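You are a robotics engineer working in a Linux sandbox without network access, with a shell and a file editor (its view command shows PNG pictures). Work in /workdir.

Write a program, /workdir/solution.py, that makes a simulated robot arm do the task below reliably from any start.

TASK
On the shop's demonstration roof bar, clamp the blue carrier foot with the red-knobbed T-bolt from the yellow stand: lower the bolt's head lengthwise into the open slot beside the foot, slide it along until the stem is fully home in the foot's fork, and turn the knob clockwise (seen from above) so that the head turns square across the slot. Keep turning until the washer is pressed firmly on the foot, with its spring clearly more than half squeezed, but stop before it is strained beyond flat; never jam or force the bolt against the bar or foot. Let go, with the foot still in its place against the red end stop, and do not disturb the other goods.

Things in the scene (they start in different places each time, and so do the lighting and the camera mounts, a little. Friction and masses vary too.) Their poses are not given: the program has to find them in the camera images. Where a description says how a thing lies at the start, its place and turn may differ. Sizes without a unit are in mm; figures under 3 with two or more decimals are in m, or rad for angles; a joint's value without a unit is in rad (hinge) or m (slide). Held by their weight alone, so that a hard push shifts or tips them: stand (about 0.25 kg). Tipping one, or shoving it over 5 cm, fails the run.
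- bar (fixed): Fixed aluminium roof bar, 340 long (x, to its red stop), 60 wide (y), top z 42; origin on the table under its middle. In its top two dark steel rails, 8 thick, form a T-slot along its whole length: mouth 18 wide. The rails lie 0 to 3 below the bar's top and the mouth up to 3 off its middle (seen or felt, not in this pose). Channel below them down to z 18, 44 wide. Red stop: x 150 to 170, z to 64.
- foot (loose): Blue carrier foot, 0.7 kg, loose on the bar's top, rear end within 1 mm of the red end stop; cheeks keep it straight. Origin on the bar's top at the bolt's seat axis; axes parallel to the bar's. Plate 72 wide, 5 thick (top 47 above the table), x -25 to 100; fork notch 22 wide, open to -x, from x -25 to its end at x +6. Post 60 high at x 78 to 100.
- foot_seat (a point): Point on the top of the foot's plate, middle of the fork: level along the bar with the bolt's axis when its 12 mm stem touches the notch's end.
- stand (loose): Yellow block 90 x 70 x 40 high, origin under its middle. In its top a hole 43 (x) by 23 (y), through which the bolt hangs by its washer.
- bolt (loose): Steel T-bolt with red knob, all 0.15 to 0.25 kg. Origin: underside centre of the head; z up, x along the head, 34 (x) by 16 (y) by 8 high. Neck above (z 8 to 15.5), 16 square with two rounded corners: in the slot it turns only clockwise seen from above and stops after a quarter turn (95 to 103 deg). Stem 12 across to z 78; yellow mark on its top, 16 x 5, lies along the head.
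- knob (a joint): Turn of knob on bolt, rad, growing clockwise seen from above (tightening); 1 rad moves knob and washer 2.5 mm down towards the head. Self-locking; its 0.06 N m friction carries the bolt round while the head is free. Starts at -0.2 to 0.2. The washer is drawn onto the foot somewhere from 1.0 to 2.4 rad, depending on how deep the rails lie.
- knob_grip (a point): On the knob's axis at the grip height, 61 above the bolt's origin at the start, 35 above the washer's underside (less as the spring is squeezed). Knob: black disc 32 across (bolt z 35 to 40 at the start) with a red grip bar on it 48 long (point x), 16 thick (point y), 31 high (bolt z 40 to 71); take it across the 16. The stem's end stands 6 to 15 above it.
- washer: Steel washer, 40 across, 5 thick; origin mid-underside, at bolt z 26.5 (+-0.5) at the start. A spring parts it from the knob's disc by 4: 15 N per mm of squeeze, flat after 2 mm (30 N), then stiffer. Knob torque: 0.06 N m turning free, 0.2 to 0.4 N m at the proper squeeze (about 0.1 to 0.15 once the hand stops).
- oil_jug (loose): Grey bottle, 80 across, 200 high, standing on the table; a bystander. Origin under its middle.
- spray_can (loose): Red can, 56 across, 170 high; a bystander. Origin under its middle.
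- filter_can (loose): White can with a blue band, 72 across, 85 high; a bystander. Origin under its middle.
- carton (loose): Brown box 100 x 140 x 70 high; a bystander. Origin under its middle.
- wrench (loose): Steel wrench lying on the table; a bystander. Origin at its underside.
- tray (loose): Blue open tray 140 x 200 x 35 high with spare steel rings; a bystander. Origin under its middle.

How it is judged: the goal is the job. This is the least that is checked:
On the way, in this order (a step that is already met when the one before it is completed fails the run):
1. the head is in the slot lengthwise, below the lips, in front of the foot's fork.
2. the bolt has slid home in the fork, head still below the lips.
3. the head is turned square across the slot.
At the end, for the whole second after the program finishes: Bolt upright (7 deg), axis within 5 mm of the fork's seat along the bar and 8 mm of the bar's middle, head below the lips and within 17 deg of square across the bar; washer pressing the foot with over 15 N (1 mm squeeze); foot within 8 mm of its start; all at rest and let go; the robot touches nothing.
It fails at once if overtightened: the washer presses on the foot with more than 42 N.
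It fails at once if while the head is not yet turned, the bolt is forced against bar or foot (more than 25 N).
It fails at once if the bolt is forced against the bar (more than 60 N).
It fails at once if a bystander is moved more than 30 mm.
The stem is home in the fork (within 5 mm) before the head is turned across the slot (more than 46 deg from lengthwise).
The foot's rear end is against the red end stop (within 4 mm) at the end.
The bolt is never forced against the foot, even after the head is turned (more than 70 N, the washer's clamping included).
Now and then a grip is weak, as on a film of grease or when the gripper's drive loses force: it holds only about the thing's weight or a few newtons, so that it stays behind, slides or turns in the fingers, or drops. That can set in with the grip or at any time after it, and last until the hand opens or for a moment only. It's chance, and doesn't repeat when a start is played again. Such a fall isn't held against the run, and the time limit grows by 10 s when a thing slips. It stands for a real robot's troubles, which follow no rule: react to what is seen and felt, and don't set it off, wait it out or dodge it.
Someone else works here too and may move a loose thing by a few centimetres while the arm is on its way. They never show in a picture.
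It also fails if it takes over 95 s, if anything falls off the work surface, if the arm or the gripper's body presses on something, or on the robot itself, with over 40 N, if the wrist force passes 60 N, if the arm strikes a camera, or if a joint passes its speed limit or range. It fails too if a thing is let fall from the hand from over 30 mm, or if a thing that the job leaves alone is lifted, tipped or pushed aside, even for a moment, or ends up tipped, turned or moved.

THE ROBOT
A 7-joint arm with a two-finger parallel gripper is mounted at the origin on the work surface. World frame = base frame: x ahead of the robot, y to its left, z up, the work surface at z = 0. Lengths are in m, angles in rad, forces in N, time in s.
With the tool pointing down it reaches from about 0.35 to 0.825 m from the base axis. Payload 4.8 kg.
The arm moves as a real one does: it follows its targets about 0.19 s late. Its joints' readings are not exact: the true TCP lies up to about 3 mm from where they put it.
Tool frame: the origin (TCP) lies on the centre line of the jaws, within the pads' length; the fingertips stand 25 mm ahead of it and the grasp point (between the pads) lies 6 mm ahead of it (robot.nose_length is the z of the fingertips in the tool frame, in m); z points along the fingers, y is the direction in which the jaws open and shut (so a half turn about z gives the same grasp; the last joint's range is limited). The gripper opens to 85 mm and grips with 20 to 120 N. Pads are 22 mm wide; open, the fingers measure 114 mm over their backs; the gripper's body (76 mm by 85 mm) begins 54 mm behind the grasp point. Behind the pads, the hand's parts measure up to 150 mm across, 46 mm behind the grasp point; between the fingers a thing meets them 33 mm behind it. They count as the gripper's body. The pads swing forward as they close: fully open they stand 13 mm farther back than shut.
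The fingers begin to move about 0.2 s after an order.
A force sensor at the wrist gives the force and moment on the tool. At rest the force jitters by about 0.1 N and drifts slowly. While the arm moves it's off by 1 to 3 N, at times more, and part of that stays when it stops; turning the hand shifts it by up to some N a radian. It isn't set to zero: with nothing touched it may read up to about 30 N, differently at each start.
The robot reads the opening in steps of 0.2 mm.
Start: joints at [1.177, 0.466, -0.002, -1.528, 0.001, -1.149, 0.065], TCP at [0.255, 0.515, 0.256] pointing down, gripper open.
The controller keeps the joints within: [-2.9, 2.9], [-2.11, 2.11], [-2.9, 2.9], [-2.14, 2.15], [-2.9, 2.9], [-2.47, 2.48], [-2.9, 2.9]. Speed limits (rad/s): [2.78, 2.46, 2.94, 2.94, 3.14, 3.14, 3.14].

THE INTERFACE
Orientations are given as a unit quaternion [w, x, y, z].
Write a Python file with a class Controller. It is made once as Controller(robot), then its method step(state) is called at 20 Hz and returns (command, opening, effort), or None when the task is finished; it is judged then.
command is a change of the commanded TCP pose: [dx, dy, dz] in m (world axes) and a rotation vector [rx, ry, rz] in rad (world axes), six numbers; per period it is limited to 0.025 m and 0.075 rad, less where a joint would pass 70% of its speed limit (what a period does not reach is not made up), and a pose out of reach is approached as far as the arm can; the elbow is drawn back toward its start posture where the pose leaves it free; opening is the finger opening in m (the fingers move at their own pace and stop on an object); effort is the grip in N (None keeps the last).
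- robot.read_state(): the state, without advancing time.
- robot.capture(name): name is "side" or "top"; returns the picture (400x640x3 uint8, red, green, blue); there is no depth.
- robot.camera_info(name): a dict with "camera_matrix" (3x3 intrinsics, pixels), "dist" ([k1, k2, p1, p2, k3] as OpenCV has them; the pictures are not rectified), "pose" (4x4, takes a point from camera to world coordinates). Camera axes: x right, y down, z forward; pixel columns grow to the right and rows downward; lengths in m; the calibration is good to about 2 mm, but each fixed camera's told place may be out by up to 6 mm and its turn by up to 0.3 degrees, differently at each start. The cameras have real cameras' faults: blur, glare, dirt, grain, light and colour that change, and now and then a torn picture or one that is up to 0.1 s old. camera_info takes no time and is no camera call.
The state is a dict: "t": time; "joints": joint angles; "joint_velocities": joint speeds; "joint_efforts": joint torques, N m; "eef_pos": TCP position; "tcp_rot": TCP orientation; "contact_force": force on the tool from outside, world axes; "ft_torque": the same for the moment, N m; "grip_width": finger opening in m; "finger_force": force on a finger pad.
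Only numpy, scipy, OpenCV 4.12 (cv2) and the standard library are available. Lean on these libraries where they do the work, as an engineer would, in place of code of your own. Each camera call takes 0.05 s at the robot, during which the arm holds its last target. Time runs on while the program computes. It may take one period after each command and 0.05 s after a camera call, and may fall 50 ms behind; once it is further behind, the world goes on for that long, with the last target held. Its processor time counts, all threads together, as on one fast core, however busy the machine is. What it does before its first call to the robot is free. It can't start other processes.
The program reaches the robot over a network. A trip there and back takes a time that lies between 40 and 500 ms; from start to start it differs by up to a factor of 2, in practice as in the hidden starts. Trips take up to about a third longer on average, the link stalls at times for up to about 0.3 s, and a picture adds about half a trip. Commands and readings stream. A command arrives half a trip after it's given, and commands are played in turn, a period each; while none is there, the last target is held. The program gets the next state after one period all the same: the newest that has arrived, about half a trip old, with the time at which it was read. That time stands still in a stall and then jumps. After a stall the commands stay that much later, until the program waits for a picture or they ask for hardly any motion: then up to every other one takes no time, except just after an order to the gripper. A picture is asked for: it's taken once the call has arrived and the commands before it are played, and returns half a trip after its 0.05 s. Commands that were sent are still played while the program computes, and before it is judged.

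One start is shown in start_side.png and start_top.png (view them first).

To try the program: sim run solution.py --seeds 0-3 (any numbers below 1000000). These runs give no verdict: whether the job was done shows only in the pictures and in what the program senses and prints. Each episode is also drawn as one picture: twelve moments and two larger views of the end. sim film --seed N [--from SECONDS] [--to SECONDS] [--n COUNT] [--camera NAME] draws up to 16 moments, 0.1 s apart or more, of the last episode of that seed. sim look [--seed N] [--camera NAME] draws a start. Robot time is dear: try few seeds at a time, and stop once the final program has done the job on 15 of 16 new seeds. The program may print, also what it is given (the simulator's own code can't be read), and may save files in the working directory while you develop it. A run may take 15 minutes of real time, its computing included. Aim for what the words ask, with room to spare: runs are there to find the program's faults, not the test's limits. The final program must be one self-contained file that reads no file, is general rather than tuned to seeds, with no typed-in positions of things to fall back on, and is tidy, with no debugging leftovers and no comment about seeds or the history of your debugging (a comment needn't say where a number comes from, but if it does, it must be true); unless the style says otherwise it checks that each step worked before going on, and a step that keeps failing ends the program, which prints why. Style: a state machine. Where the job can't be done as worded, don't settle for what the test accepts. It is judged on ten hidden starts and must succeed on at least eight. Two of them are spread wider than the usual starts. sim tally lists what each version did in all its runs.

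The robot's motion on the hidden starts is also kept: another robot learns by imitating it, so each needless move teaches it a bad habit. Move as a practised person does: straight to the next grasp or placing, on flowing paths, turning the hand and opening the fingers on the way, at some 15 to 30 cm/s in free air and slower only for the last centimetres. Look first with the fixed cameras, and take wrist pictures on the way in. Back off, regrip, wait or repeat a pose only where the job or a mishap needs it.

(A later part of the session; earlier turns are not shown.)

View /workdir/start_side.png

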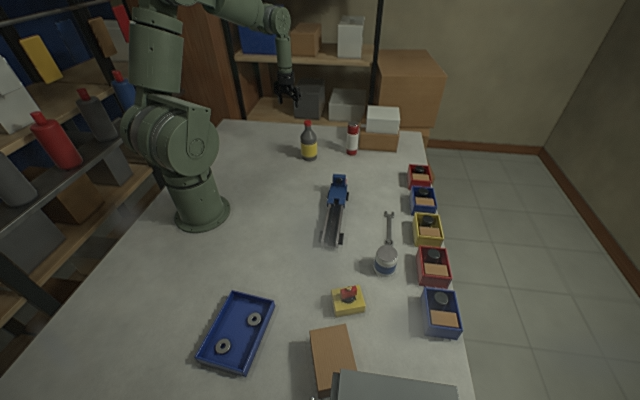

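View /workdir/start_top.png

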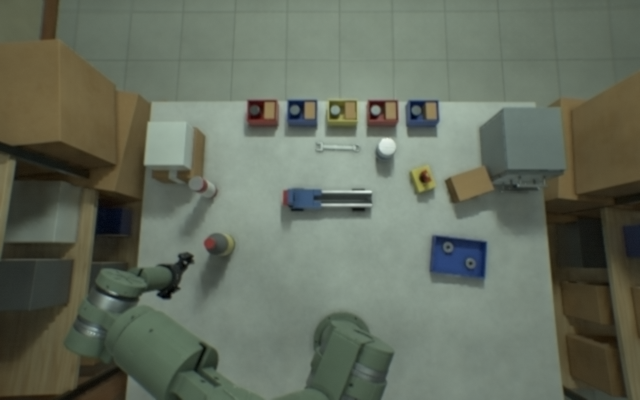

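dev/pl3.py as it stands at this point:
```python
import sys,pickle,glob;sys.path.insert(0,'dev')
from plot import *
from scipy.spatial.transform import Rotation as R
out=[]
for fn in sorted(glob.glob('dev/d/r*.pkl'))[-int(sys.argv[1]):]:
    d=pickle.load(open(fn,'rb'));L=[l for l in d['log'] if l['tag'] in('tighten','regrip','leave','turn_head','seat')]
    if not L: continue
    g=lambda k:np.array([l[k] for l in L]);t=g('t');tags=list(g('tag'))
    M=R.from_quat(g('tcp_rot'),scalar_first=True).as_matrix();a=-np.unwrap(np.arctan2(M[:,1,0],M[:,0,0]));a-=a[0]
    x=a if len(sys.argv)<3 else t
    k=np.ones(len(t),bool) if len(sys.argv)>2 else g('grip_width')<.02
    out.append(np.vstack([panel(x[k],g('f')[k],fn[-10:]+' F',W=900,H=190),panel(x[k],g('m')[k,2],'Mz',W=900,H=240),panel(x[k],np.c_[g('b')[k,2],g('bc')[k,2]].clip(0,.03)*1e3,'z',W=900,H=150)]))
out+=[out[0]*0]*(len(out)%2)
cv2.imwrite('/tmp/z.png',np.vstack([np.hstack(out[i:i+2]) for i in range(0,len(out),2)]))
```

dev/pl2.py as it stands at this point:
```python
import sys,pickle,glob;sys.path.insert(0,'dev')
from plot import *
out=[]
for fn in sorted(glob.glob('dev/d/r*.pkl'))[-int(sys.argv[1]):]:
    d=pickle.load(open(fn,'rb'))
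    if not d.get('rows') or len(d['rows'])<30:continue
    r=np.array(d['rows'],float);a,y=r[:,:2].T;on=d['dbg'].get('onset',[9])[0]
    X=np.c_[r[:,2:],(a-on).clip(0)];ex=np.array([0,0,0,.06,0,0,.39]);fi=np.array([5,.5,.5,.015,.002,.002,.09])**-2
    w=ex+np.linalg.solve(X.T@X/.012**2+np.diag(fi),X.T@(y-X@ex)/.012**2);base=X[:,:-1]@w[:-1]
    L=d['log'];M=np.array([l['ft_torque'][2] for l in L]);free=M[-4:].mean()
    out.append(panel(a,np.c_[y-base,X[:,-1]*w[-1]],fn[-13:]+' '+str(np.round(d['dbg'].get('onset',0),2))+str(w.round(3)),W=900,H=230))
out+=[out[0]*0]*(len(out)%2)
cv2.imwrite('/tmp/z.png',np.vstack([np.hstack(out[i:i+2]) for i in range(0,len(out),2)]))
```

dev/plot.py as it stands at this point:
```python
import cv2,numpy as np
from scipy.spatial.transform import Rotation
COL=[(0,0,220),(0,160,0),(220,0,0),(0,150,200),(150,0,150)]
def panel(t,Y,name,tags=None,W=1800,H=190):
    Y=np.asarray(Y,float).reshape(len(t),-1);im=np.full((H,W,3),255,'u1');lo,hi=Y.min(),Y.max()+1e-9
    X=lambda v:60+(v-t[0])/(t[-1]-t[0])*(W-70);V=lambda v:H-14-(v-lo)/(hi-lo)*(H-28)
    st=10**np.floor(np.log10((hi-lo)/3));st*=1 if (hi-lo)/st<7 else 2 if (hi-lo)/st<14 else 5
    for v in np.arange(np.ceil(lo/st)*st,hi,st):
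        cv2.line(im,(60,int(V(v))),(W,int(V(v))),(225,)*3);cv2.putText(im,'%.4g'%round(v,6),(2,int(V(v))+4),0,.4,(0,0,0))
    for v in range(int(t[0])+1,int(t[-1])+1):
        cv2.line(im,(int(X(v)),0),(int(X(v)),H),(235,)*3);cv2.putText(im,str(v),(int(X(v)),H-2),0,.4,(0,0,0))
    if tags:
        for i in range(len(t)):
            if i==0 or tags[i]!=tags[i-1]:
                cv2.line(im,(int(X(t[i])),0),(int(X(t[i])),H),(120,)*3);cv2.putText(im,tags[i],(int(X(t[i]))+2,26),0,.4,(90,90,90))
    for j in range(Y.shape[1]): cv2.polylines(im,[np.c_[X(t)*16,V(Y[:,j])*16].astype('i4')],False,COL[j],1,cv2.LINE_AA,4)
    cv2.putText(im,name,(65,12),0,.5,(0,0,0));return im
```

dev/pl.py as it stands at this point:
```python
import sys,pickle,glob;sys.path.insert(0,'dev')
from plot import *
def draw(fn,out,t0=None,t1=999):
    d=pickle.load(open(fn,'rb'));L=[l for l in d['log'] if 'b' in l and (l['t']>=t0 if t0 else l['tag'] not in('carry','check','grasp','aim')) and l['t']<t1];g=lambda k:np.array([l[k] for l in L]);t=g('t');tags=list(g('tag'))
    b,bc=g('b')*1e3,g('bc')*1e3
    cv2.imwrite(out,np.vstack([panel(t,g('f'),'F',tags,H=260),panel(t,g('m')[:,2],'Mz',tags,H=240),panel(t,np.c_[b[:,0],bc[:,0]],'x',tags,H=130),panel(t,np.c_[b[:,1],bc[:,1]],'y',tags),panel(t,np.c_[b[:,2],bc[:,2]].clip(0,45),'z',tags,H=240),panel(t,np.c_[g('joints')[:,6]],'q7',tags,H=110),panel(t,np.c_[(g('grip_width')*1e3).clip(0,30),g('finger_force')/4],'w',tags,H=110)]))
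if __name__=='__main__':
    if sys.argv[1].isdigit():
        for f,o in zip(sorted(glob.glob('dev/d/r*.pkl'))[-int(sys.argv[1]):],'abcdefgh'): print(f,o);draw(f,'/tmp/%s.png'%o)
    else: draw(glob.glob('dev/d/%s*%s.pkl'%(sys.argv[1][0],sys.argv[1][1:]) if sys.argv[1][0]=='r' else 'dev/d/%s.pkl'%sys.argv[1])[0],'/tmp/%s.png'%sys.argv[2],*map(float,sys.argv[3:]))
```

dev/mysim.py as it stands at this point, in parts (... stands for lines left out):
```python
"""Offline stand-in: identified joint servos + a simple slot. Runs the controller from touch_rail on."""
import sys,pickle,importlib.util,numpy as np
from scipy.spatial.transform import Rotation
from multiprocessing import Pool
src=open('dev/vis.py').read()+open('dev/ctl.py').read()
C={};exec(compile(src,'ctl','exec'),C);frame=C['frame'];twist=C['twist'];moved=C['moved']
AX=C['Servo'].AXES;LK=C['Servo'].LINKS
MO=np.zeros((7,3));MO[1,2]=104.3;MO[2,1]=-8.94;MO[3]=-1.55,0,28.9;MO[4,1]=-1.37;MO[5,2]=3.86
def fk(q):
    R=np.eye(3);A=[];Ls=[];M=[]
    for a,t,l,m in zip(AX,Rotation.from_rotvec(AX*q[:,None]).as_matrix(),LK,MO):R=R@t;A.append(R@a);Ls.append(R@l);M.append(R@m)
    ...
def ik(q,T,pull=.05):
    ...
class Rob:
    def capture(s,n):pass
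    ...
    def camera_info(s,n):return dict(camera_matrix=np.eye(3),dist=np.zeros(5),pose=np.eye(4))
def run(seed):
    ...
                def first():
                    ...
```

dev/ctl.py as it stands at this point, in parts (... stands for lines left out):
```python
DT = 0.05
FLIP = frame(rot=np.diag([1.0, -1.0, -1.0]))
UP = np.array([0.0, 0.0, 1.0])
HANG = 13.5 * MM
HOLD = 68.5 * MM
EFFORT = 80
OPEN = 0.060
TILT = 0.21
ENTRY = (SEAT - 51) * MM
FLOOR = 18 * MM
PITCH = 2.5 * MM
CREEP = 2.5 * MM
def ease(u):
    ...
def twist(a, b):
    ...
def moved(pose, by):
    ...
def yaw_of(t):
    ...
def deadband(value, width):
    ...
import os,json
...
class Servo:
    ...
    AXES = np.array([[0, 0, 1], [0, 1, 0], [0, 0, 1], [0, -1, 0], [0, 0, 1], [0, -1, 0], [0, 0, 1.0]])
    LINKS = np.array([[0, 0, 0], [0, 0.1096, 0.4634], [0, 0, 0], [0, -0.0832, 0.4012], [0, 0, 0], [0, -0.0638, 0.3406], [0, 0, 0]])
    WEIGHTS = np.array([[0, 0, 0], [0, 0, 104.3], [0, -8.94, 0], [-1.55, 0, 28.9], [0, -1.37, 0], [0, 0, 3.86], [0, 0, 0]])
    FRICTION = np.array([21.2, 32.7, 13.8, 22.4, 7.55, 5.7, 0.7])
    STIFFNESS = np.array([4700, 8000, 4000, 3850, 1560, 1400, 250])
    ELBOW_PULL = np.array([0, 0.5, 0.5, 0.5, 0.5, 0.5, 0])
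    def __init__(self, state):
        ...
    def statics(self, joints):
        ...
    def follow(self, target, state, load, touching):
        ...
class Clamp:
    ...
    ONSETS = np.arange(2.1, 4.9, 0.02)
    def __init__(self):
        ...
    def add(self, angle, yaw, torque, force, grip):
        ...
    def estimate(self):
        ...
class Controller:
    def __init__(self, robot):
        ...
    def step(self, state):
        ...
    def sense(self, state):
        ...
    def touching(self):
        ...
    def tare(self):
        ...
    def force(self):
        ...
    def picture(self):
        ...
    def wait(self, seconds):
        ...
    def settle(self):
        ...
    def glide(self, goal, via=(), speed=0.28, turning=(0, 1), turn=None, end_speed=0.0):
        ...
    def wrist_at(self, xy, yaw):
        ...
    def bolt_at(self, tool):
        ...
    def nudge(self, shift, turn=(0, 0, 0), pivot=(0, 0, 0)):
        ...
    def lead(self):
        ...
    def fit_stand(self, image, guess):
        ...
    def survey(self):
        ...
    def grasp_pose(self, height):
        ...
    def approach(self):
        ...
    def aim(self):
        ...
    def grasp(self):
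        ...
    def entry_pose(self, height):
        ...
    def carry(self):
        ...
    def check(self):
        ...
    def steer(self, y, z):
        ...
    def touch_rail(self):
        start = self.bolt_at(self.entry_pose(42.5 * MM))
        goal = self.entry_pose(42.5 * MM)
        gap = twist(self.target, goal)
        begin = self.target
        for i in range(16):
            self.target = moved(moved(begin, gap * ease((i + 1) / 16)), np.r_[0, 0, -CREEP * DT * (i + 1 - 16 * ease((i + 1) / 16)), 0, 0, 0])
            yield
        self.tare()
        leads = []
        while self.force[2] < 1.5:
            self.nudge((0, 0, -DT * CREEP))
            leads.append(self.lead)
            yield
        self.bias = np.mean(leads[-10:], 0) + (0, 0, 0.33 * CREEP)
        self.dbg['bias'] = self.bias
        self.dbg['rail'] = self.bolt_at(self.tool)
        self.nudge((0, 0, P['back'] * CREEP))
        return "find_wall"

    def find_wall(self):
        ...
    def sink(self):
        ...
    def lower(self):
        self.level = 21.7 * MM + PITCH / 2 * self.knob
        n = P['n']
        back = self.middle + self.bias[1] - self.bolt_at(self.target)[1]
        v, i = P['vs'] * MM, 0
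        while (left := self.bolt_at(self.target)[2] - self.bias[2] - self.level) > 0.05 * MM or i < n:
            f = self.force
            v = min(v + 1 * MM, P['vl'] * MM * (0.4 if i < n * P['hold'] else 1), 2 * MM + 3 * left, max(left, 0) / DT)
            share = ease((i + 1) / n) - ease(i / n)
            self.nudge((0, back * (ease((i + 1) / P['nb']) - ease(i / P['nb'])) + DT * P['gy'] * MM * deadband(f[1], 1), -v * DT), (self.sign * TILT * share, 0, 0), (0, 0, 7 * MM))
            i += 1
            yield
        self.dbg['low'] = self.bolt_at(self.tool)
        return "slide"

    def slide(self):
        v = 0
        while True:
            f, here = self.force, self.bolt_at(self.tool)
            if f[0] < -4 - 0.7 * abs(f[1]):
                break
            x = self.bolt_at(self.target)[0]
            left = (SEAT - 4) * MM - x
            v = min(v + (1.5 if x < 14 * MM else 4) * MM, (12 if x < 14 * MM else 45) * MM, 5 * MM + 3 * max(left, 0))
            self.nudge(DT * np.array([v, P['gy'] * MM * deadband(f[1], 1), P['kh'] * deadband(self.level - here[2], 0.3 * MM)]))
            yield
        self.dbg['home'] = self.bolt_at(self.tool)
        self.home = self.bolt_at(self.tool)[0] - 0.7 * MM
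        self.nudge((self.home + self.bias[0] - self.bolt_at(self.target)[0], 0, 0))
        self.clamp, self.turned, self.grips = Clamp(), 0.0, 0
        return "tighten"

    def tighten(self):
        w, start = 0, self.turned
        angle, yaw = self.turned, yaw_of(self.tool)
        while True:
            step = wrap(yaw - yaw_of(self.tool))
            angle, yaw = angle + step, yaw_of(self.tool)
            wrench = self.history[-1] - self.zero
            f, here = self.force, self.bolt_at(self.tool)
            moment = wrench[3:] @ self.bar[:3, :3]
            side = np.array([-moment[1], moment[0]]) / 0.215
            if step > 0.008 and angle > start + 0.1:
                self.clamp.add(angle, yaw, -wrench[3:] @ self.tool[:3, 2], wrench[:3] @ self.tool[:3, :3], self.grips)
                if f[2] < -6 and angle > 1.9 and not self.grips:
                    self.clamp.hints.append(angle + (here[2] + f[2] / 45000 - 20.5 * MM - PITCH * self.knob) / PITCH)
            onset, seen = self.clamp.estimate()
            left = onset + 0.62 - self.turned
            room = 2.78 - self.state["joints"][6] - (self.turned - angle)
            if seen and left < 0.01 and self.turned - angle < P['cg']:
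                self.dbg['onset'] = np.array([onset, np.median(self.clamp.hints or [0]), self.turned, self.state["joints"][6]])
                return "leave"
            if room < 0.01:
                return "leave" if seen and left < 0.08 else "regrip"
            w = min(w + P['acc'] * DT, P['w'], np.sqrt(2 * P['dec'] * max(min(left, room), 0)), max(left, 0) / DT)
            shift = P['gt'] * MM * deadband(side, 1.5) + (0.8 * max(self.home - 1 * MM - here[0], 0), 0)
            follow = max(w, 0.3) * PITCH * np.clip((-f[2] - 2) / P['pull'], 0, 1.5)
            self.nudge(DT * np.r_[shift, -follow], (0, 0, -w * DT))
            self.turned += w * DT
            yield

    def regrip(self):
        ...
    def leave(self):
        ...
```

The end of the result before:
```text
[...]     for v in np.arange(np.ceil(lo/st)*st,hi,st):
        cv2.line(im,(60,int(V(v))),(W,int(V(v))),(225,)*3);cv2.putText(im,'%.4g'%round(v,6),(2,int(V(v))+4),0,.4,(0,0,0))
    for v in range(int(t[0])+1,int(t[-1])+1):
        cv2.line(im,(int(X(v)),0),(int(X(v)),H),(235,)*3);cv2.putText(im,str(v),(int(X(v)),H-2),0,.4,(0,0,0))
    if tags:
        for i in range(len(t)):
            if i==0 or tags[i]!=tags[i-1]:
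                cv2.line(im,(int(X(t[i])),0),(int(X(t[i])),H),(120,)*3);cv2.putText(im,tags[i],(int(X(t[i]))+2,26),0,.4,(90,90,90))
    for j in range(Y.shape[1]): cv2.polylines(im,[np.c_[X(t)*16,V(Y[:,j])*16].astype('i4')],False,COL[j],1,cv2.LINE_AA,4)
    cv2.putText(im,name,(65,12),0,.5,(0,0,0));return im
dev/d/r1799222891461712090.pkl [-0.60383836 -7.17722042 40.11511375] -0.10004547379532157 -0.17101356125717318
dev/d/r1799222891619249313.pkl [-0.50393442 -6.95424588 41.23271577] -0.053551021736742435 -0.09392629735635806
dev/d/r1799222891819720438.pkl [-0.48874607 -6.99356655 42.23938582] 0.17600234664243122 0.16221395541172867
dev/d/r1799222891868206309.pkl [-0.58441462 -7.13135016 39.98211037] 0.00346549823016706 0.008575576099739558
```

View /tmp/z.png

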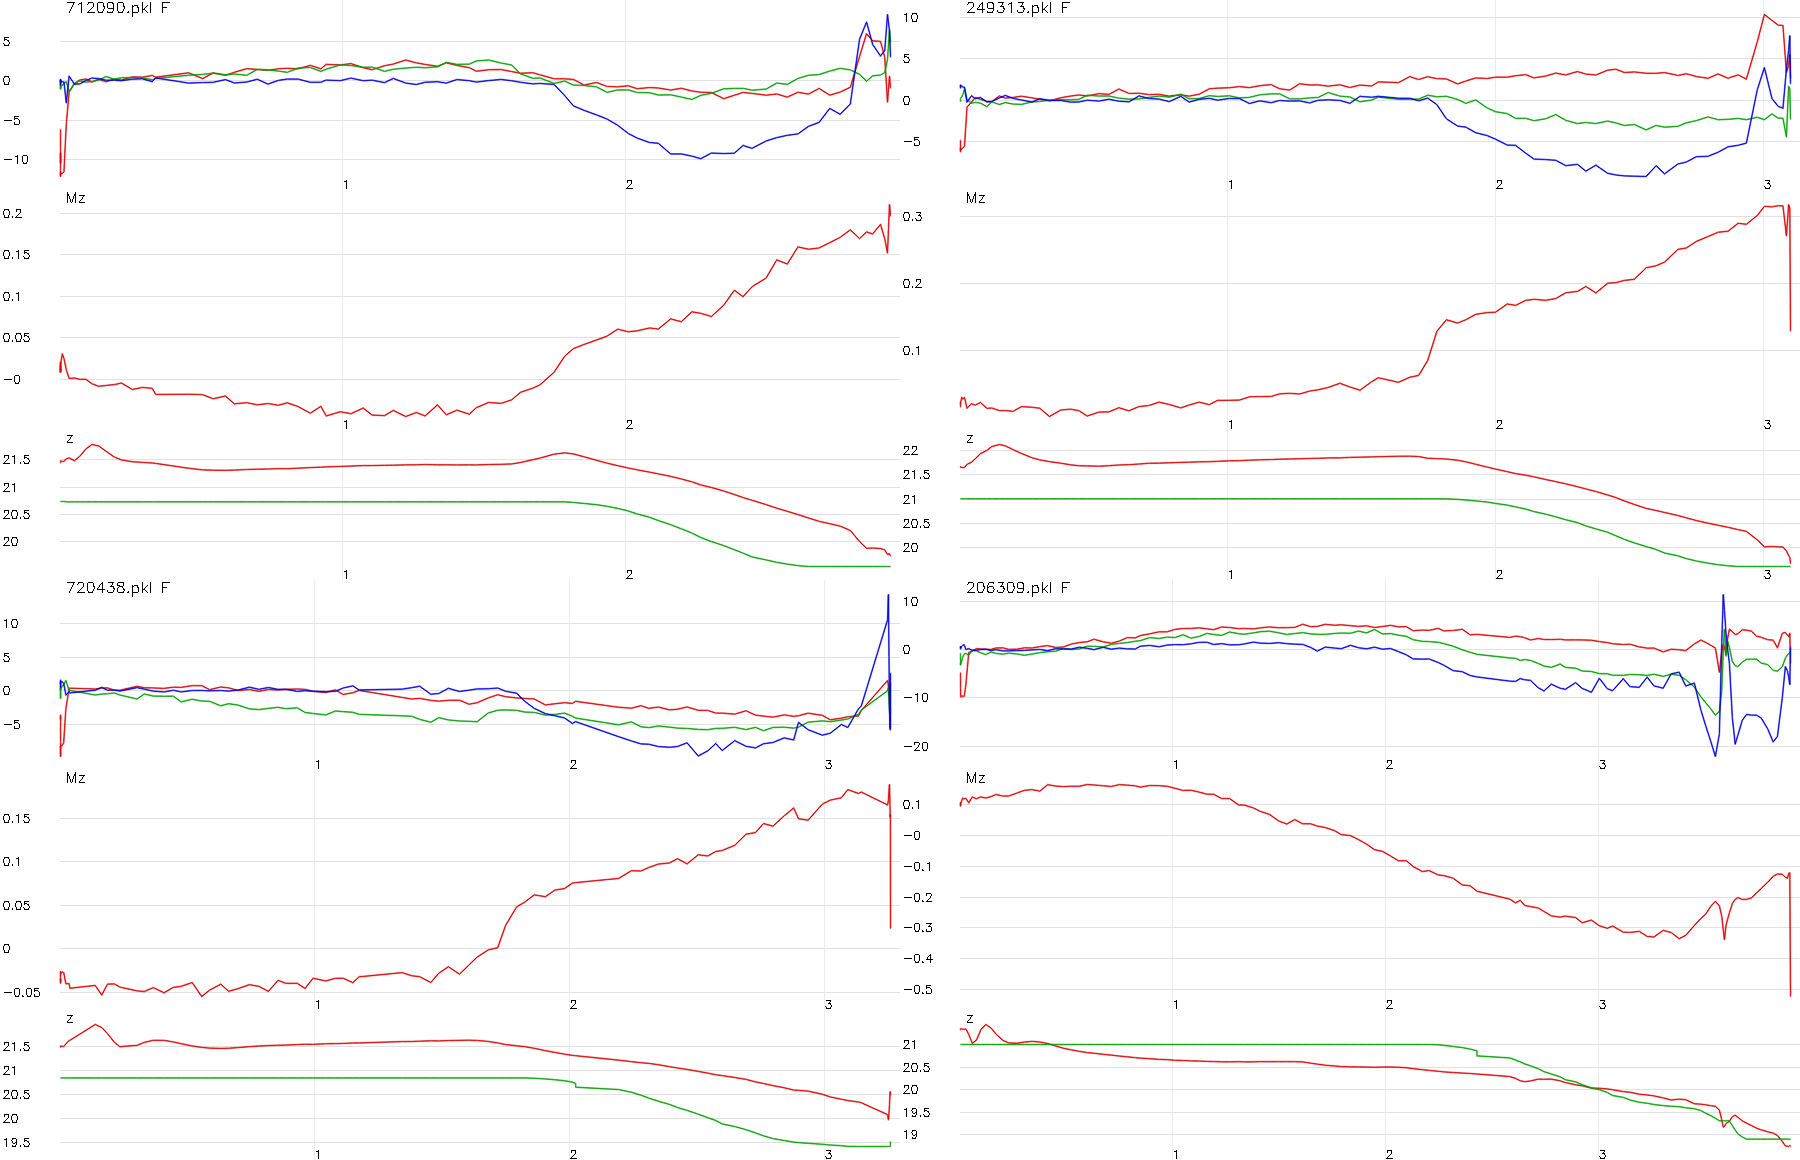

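```bash
cd /workdir; export OMP_NUM_THREADS=1; cp dev/ctl.py dev/ctl_old.py; python3 - <<'E'
s=open('dev/ctl.py').read()
s=s.replace("self.dbg['rail'] = self.bolt_at(self.tool)","self.dbg['rail'] = self.touch = self.bolt_at(self.tool)")
s=s.replace("""        self.level = 21.7 * MM + PITCH / 2 * self.knob
""","""        rail = self.touch[2] + (self.sign * (self.touch[1] - self.middle) + 9 * MM) * np.tan(TILT)
        lowest = 20.5 * MM + PITCH * self.knob
        self.play = np.clip(rail, 39 * MM, 42.5 * MM) - 16 * MM - lowest
        self.level = lowest + 0.55 * self.play
        self.dbg['play'] = np.array([rail, self.play, self.level, (1.73+self.play/PITCH)*MM])
""")
s=s.replace("self.clamp, self.turned, self.grips = Clamp(), 0.0, 0","self.clamp, self.turned, self.grips = Clamp(), 0.0, 0\n        self.clamp.hints=[1.73+self.play/PITCH]")
s=s.replace("""                if f[2] < -6 and angle > 1.9 and not self.grips:
                    self.clamp.hints.append(angle + (here[2] + f[2] / 45000 - 20.5 * MM - PITCH * self.knob) / PITCH)
""","")
s=s.replace("left = onset + 0.62 - self.turned","left = onset + 0.95 - self.turned")
s=s.replace("""            follow = max(w, 0.3) * PITCH * np.clip((-f[2] - 2) / P['pull'], 0, 1.5)
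""","""            seated = np.clip(((self.turned - 1.73) * PITCH - 0.45 * self.play - 1.2 * MM) / (1.5 * MM), 0, 1)
            follow = w * PITCH * np.clip((-f[2] - 13 + 18 * seated) / P['pull'], 0, 1.6)
""")
s=s.replace("ramp=.8","ramp=.6")
open('dev/ctl.py','w').write(s)
E
cat dev/vis.py dev/ctl.py dev/wrap.py > dev/run.py; sim run dev/run.py --seeds 4,8,0,5; python3 dev/pl3.py 4 t; cp /tmp/z.png /tmp/y.png; python3 dev/pl2.py 4
```

View /tmp/y.png

View /tmp/z.png

```text
seed 4: ran (39.25 s, 0.73 s of it while the program computed)
  peaks (forces smoothed over 0.04 s; joint_speed as a share of its limit): {'wrist_N': 26.59, 'joint_speed': 0.42}
  printed:
    id r1799223176659404224
    survey@0.0 approach@0.7 aim@4.0 grasp@4.9 carry@7.4 check@9.8 touch_rail@10.4 find_wall@13.2 sink@15.3 lower@17.6 slide@19.8 tighten@23.9 regrip@29.7 tighten@34.7 leave@35.8
    bar [ 623.2   96.5 1325.8] [ 621.4  100.1 1320. ]
    stand [ 554.9 -161.1 -262.4    2.7   -1.5  -93.9] [ 554.8 -161.1 -259.2    3.6   -1.2  -35.2]
    shift [-4.4 -5.6  0. ] [-4.2 -9.5 -2.6]
    bias [-0.5  0.1 -0.8]
    rail [-0.5 -7.  41.3]
    wall [-0.5  0.2 40.9]
    play [42.1  5.5 23.7  3.9]
    low [ 0.1 -2.9 25.1]
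    home [51.5 -1.8 23.5]
    onset [3504.4 3911.1 4444.6  176.7]
seed 8: ran (34.07 s, 0.72 s of it while the program computed)
  peaks (forces smoothed over 0.04 s; joint_speed as a share of its limit): {'wrist_N': 29.45, 'joint_speed': 0.34}
  printed:
    id r1799223176474596372
    survey@0.0 approach@0.8 aim@4.2 grasp@5.0 carry@7.5 check@10.4 touch_rail@10.8 find_wall@14.2 sink@16.1 lower@17.6 slide@19.6 tighten@24.6 leave@30.5
    bar [ 570.9  121.5 1744. ] [ 572.6  133.  1746.5]
    stand [ 534.2 -148.5 -169.     0.7   -1.2 -171. ] [ 534.2 -148.9 -164.1    1.5   -1.   -89.7]
    shift [-2.4 -9.3  0. ] [ -1.  -15.2  -3.1]
    bias [-0.4  0.3 -0.8]
    rail [-0.6 -7.2 40.1]
    wall [-0.7 -0.1 39.8]
    play [40.9  4.1 23.1  3.4]
    low [-0.5 -1.5 24.6]
    home [55.3 -1.2 23. ]
    onset [3129.1 3370.3 4074.5 2310.1]
seed 0: ran (39.18 s, 0.69 s of it while the program computed)
  peaks (forces smoothed over 0.04 s; joint_speed as a share of its limit): {'wrist_N': 32.54, 'joint_speed': 0.41}
  printed:
    id r1799223176467817805
    survey@0.0 approach@0.7 aim@4.5 grasp@5.2 carry@7.6 check@10.3 touch_rail@10.8 find_wall@13.2 sink@15.8 lower@17.1 slide@19.3 tighten@23.5 regrip@29.7 tighten@34.7 leave@35.7
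    bar [ 585.7   19.7 1285.7] [ 590.8   25.6 1274.2]
    stand [ 526.8 -251.8 -537.     2.2   -0.3  162.2] [ 526.7 -252.  -536.6    2.5    0.5  182.6]
    shift [-1.9 -2.9  0. ] [-2.  -7.3 -3.7]
    bias [-0.5  0.1 -0.6]
    rail [-0.5 -7.  42.2]
    wall [-0.4  4.  41.5]
    play [42.3  6.2 23.5  4.2]
    low [-0.5  3.3 24.9]
    home [51.2  2.6 23.5]
    onset [3741.5 4207.  4685.9  124.2]
seed 5: ran (31.83 s, 0.67 s of it while the program computed)
  peaks (forces smoothed over 0.04 s; joint_speed as a share of its limit): {'wrist_N': 27.57, 'joint_speed': 0.23}
  printed:
    id r1799223176574292882
    survey@0.0 approach@0.9 aim@4.4 grasp@5.2 carry@7.6 check@9.5 touch_rail@10.4 find_wall@13.8 sink@16.2 lower@17.2 slide@19.4 tighten@22.4 leave@28.4
    bar [ 688.9   22.4 1692.6] [ 688.4   24.3 1687.7]
    stand [ 577.7 -159.3  829.4   -1.7    0.3    8.6] [ 577.6 -159.2  828.9   -2.4    0.1   -2.9]
    shift [-3.5 -0.9  0. ] [-3.  -3.5 -5.7]
    bias [-0.4  0.3 -0.7]
    rail [-0.6 -7.1 40. ]
    wall [-0.5  2.2 39.4]
    play [40.3  3.8 22.6  3.3]
    low [-0.5  1.9 24.4]
    home [50.3  2.  22.6]
    onset [3182.9 3268.3 4126.7 2271.1]
seed 0 drawn, picture: /workdir/pics/film_42_0.png
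seed 4 drawn, picture: /workdir/pics/film_42_4.png
seed 5 drawn, picture: /workdir/pics/film_42_5.png
seed 8 drawn, picture: /workdir/pics/film_42_8.png
4 run
```

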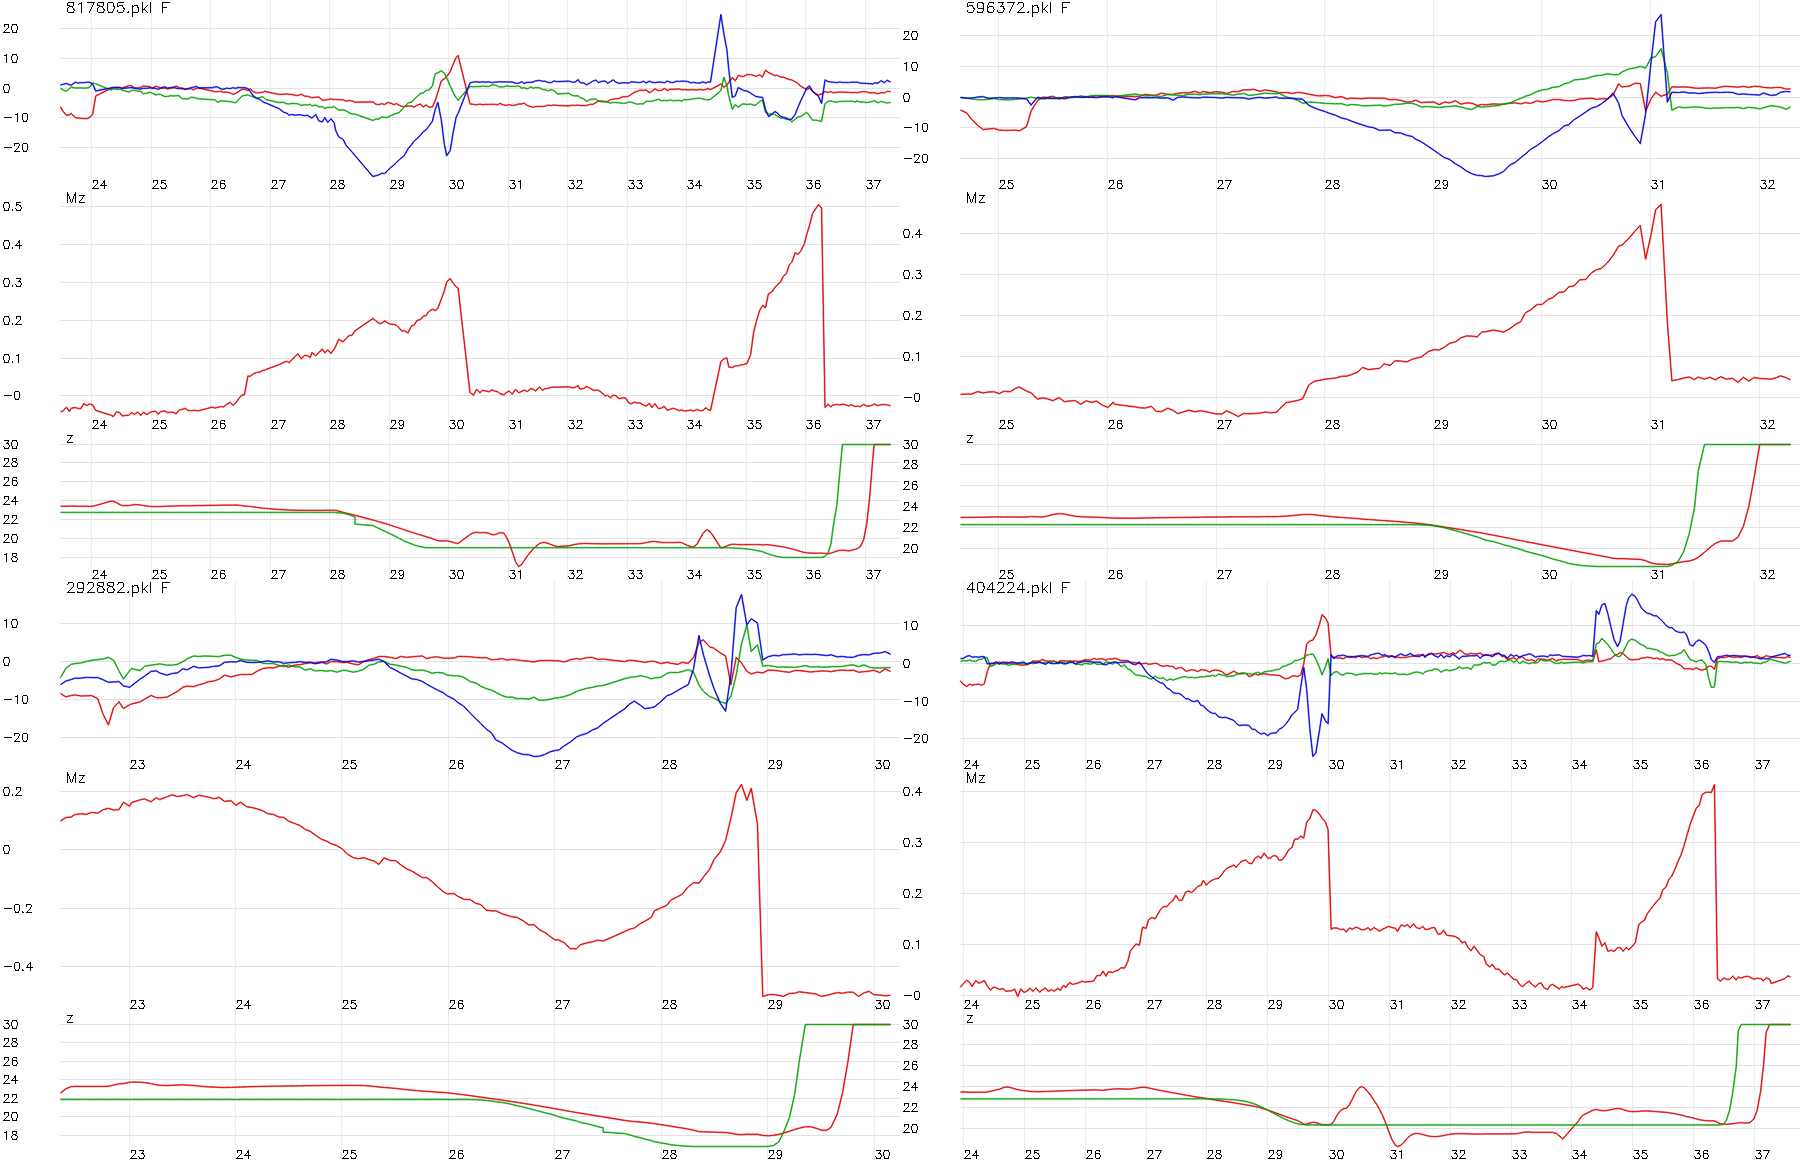

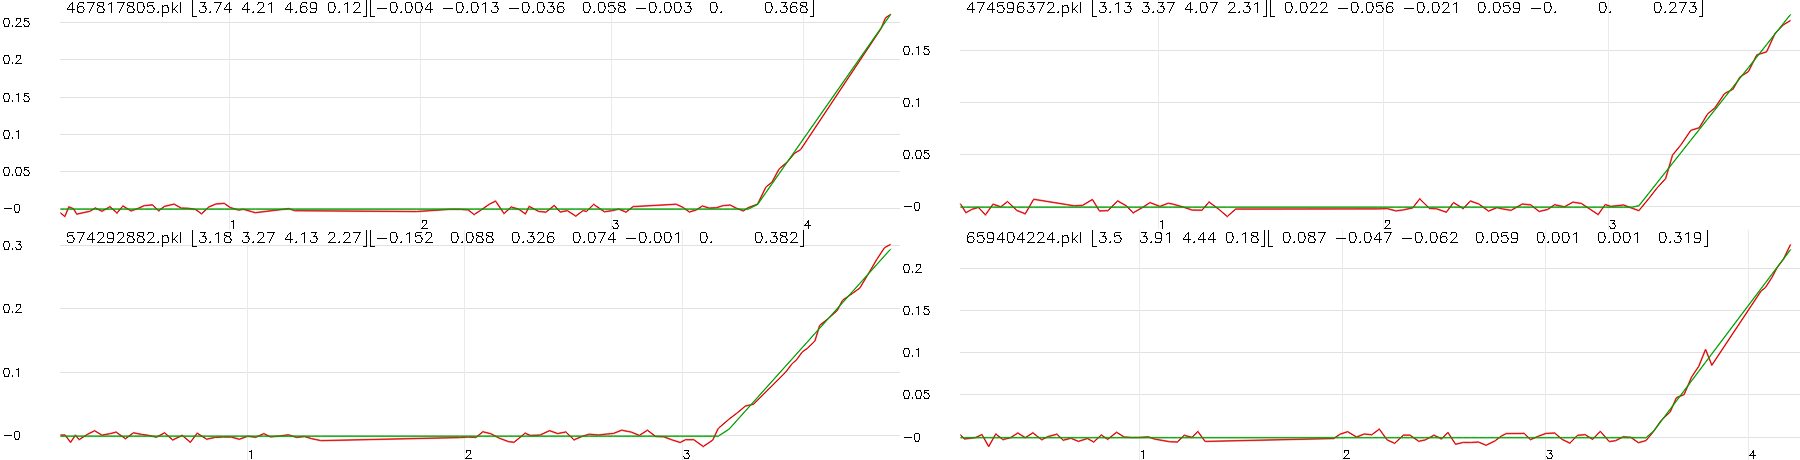

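```bash
cd /workdir; export OMP_NUM_THREADS=1; cat > dev/pl4.py <<'E'
import sys,pickle,glob;sys.path.insert(0,'dev')
from plot import *
from scipy.spatial.transform import Rotation as R
out=[]
for fn in sorted(glob.glob('dev/d/r*.pkl'))[-int(sys.argv[1]):]:
    d=pickle.load(open(fn,'rb'));L=[l for l in d['log'] if l['tag'] in('tighten','regrip','leave')]
    g=lambda k:np.array([l[k] for l in L]);t=g('t');tags=g('tag')
    M=R.from_quat(g('tcp_rot'),scalar_first=True).as_matrix();yaw=np.unwrap(np.arctan2(M[:,1,0],M[:,0,0]));a=yaw[0]-yaw
    held=g('grip_width')<.016
    if 'regrip' in tags: a[np.argmax(tags=='regrip')+40:]+=np.pi
    T=-np.einsum('ni,ni->n',g('m'),M[:,:,2])+0.0025*g('f')[:,2]*held
    k=(a<1.3)&(a>.1)&held|~held&(g('grip_width')>.03);X=np.c_[a*0+1,np.cos(yaw),np.sin(yaw)]
    w=np.linalg.lstsq(X[k],T[k],rcond=None)[0];T-=X@w;on=d['dbg']['onset'][0]
    k=held&(a>on-1.3)&(tags!='regrip')|held&(np.arange(len(a))<np.argmax(tags=='regrip')+20)&(a>on-1.3)
    out.append(np.vstack([panel((a[k]-on)*10,T[k],fn[-10:]+' T vs 10*(a-onset)',W=900,H=330),panel((a[k]-on)*10,g('f')[k],'F',W=900,H=150),panel((a[k]-on)*10,np.c_[(g('b')[k,2]+g('f')[k,2]/45000)*1e3+2.5*(a[k]-on)],'z+pitch*a',W=900,H=150)]))
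out+=[out[0]*0]*(len(out)%2)
cv2.imwrite('/tmp/z.png',np.vstack([np.hstack(out[i:i+2]) for i in range(0,len(out),2)]))
E
python3 dev/pl4.py 4; python3 dev/pl.py 4
```

View /tmp/z.png

View /tmp/c.png

```text
dev/d/r1799223176467817805.pkl a
dev/d/r1799223176474596372.pkl b
dev/d/r1799223176574292882.pkl c
dev/d/r1799223176659404224.pkl d
```

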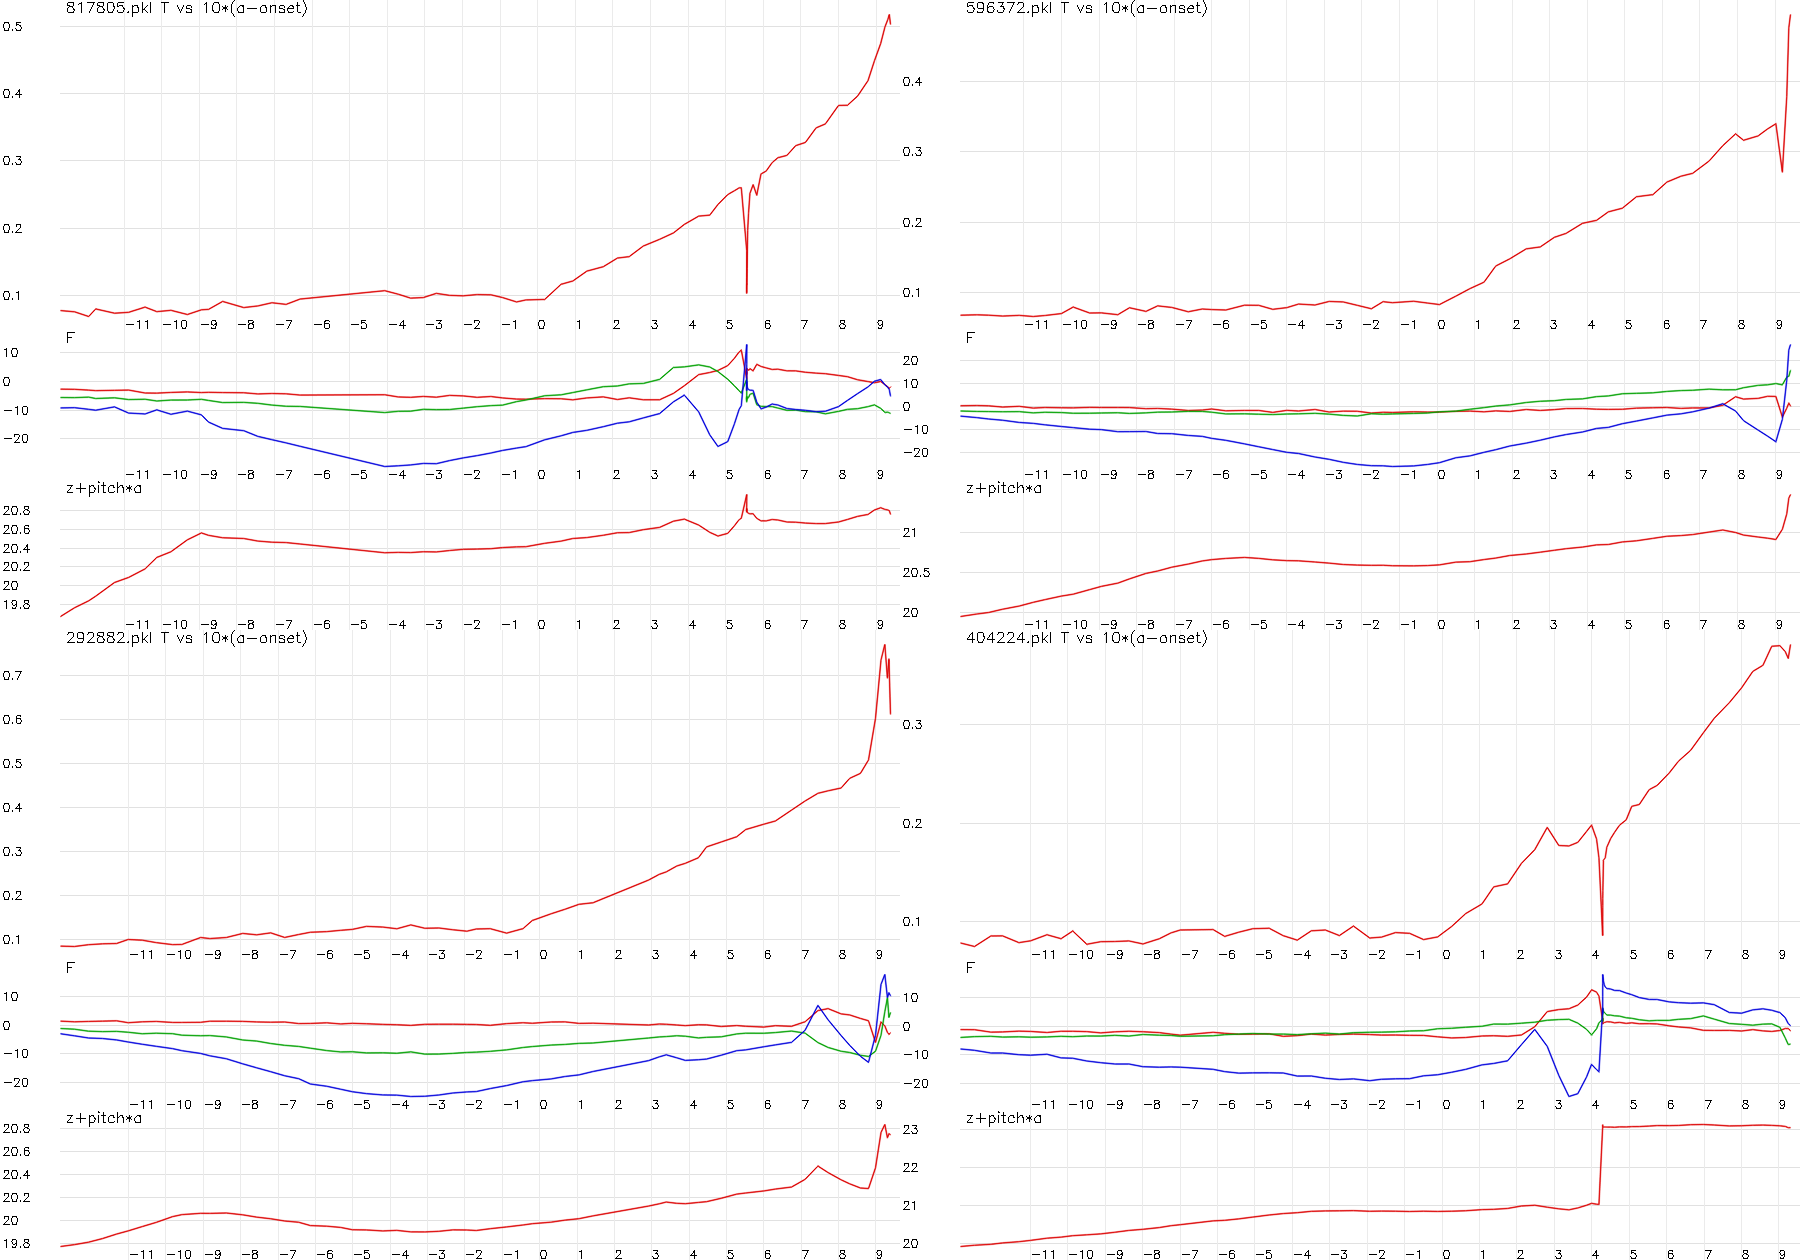

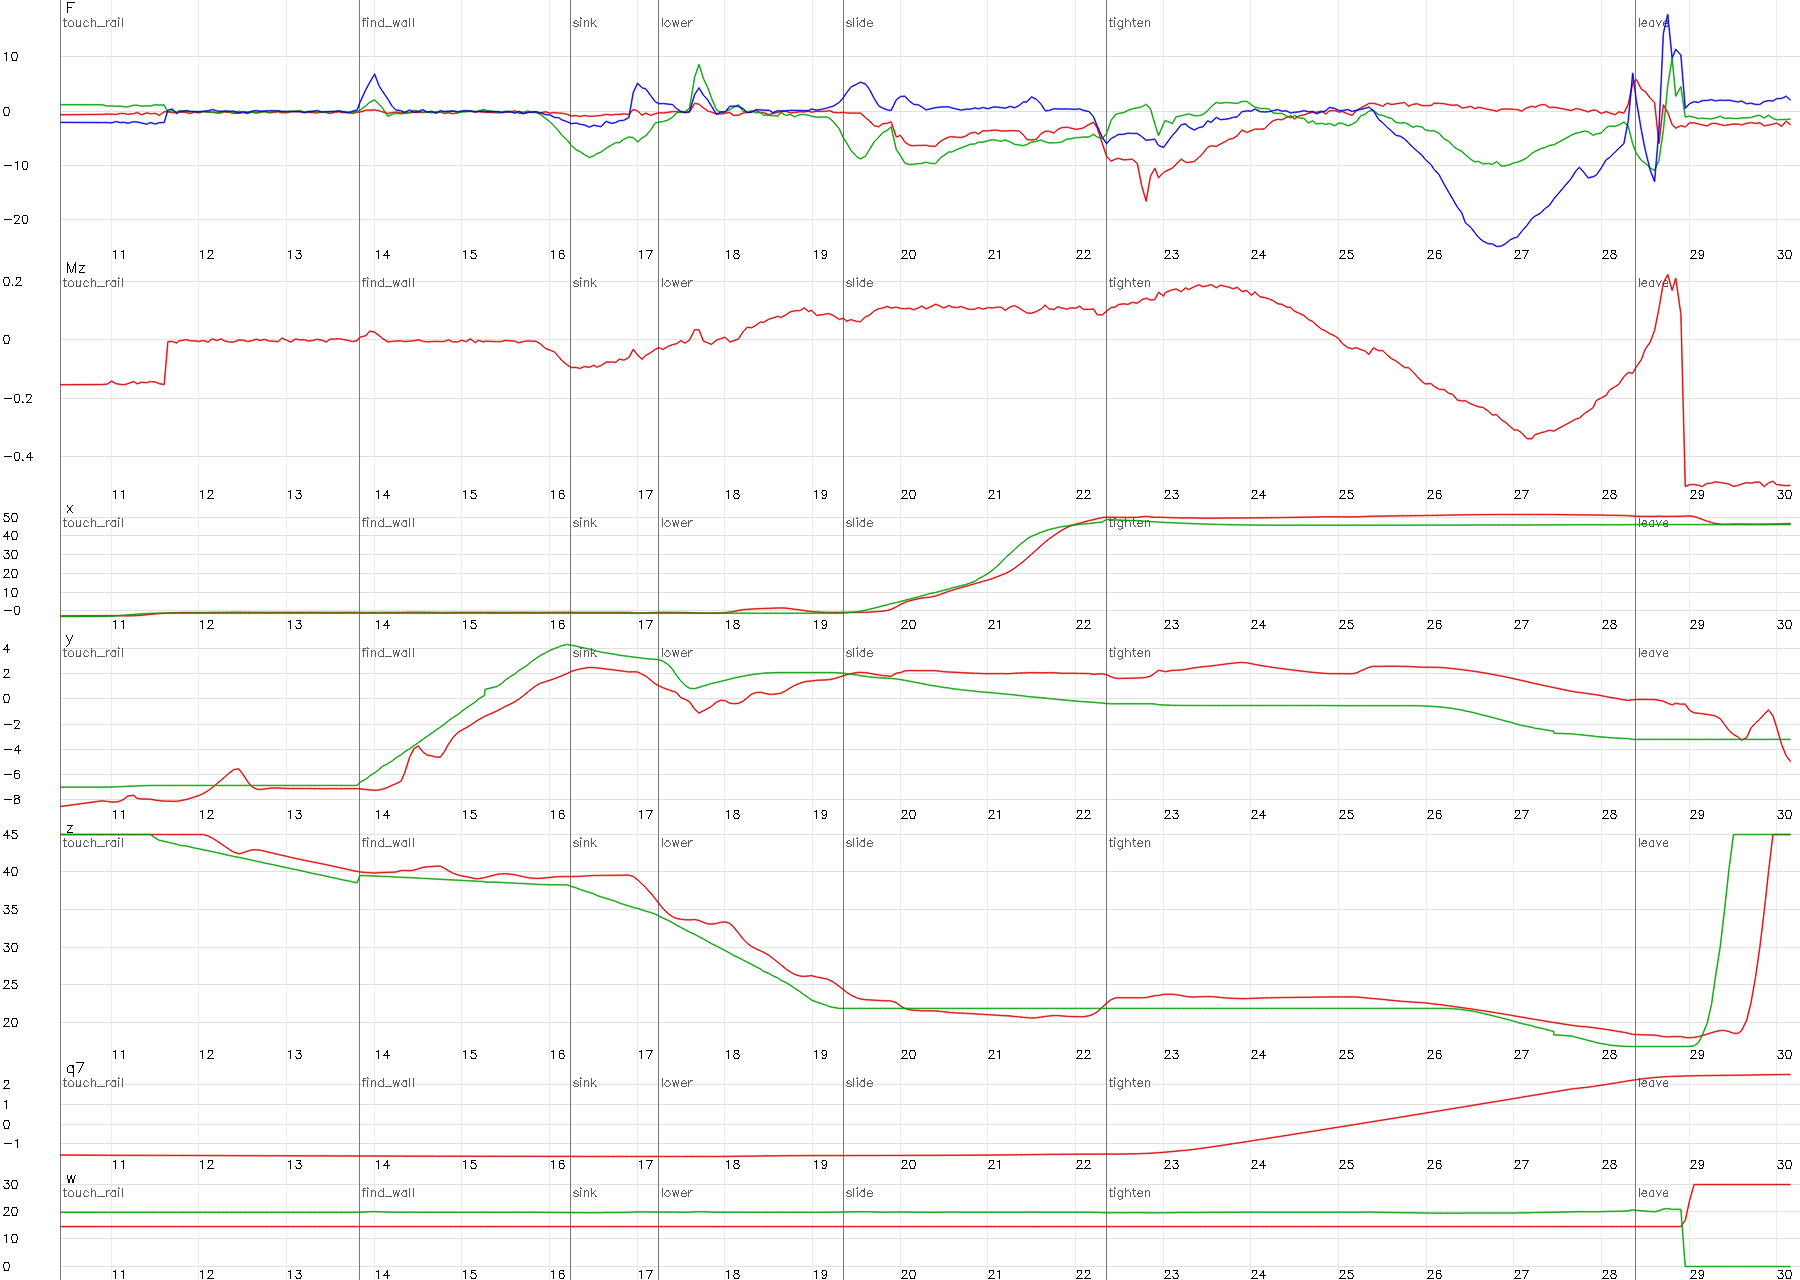

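```bash
cd /workdir; export OMP_NUM_THREADS=1; cat > dev/t20.py <<'E'
import pickle,glob,numpy as np,cv2
n=0;bad=[]
for fn in sorted(glob.glob('dev/d/[rc]*.pkl')):
    d=pickle.load(open(fn,'rb'))
    P=[p for p in d.get('pics',[]) if p[0]=='side'] if isinstance(d,dict) else []
    if 'log' in d and d['log']:
        L=d['log'];ff=np.array([l['finger_force'] for l in L if l['grip_width']<.02 and l.get('open',1)==0]);t=np.array([l['t'] for l in L]);dt=np.diff(t)
        z=(dt<1e-6).astype(int);runs=[len(x) for x in ''.join(map(str,z)).split('0') if x]
        print(fn[-10:],'ff',np.percentile(ff,[3,50]).round(0) if len(ff) else 0,'stale runs',np.bincount(runs) if runs else 0)
    for i,p in enumerate(P[1:],1):
        a=cv2.cvtColor(P[0][1],7).astype('f4');b=cv2.cvtColor(p[1],7).astype('f4');n+=1;s=[]
        for r in range(0,400,20):
            A=a[r:r+20];B=b[r:r+20];A=A-cv2.blur(A,(15,1));B=B-cv2.blur(B,(15,1))
            s.append(int(np.argmax([(A[:,40:-40]*np.roll(B,k,1)[:,40:-40]).sum() for k in range(-30,31)]))-30)
        if any(s):print('  ',i,s);bad.append(p[1])
print(n)
if bad:cv2.imwrite('/tmp/a.png',np.vstack(bad[:3])[...,::-1])
E
python3 dev/t20.py
```

```text
526409.pkl ff [79. 79.] stale runs [0 0 0 0 2]
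483115.pkl ff [79. 79.] stale runs [0 2 0 1]
   6 [-1, 0, 0, 0, 0, 0, 0, 0, 0, 0, 0, 0, 0, 0, 0, 0, 0, 0, 0, 0]
239869.pkl ff [79. 79.] stale runs [0 0 4]
151646.pkl ff [79. 79.] stale runs 0
   1 [0, 0, 0, 0, 0, 0, 16, 0, 0, 0, 0, 0, 0, 0, 0, 0, 0, 0, 0, 0]
021912.pkl ff [78. 78.] stale runs [0 3 1 1]
171241.pkl ff [79. 79.] stale runs [0 2 0 1]
177260.pkl ff [79. 79.] stale runs [0 1 1]
632083.pkl ff [79. 79.] stale runs [0 0 3 0 2]
410481.pkl ff [78. 79.] stale runs [0 4 0 2]
   2 [-1, 0, 0, 0, 0, 0, 0, 0, 0, 0, 0, 0, 0, 0, 0, 0, 0, 0, 0, 0]
514757.pkl ff [78. 79.] stale runs [0 3 1 3]
589370.pkl ff [78. 79.] stale runs [0 3 1 3]
729359.pkl ff [78. 79.] stale runs [0 5 0 1]
   2 [-1, 0, 0, 0, 0, 0, 0, 0, 0, 0, 0, 0, 0, 0, 0, 0, 0, 0, 0, 0]
335568.pkl ff [78. 79.] stale runs [0 2 1 1 3]
472793.pkl ff [78. 79.] stale runs [0 3 2 1 2]
   1 [0, 0, 0, 0, 0, 0, 16, 0, 0, 0, 0, 0, 0, 0, 0, 0, 0, 0, 0, 0]
546372.pkl ff [78. 79.] stale runs [0 4 0 1]
   2 [-1, 0, 0, 0, 0, 0, 0, 0, 0, 0, 0, 0, 0, 0, 0, 0, 0, 0, 0, 0]
546132.pkl ff [78. 79.] stale runs [0 3 3 1]
199090.pkl ff [79. 79.] stale runs [0 2 0 1]
   2 [-1, 0, 0, 0, 0, 0, 0, 0, 0, 0, 0, 0, 0, 0, 0, 0, 0, 0, 0, 0]
301568.pkl ff [79. 79.] stale runs [0 3 2 3 3]
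   1 [0, 0, 0, 0, 0, 0, 1, 0, 0, 0, 0, 0, 0, 0, 0, 0, 0, 0, 0, 0]
216656.pkl ff [78. 79.] stale runs [0 2 4 1]
712090.pkl ff [78. 79.] stale runs [0 1 1 2 1]
249313.pkl ff [79. 80.] stale runs [0 4 0 1]
720438.pkl ff [78. 79.] stale runs [0 4 1 3 1]
   1 [0, 0, 0, 0, 0, 0, 15, 0, 0, 0, 0, 0, 0, 0, 0, 0, 0, 0, 0, 0]
206309.pkl ff [78. 79.] stale runs [0 0 5 1]
817805.pkl ff [78. 79.] stale runs [0 4 1 5 1 1]
   1 [0, 0, 0, 0, 0, 0, 15, 0, 0, 0, 0, 0, 0, 0, 0, 0, 0, 0, 0, 0]
596372.pkl ff [78. 79.] stale runs [0 1 2 1 1]
292882.pkl ff [78. 79.] stale runs [0 4 1 1]
404224.pkl ff [78. 79.] stale runs [0 4 0 3]
131
```

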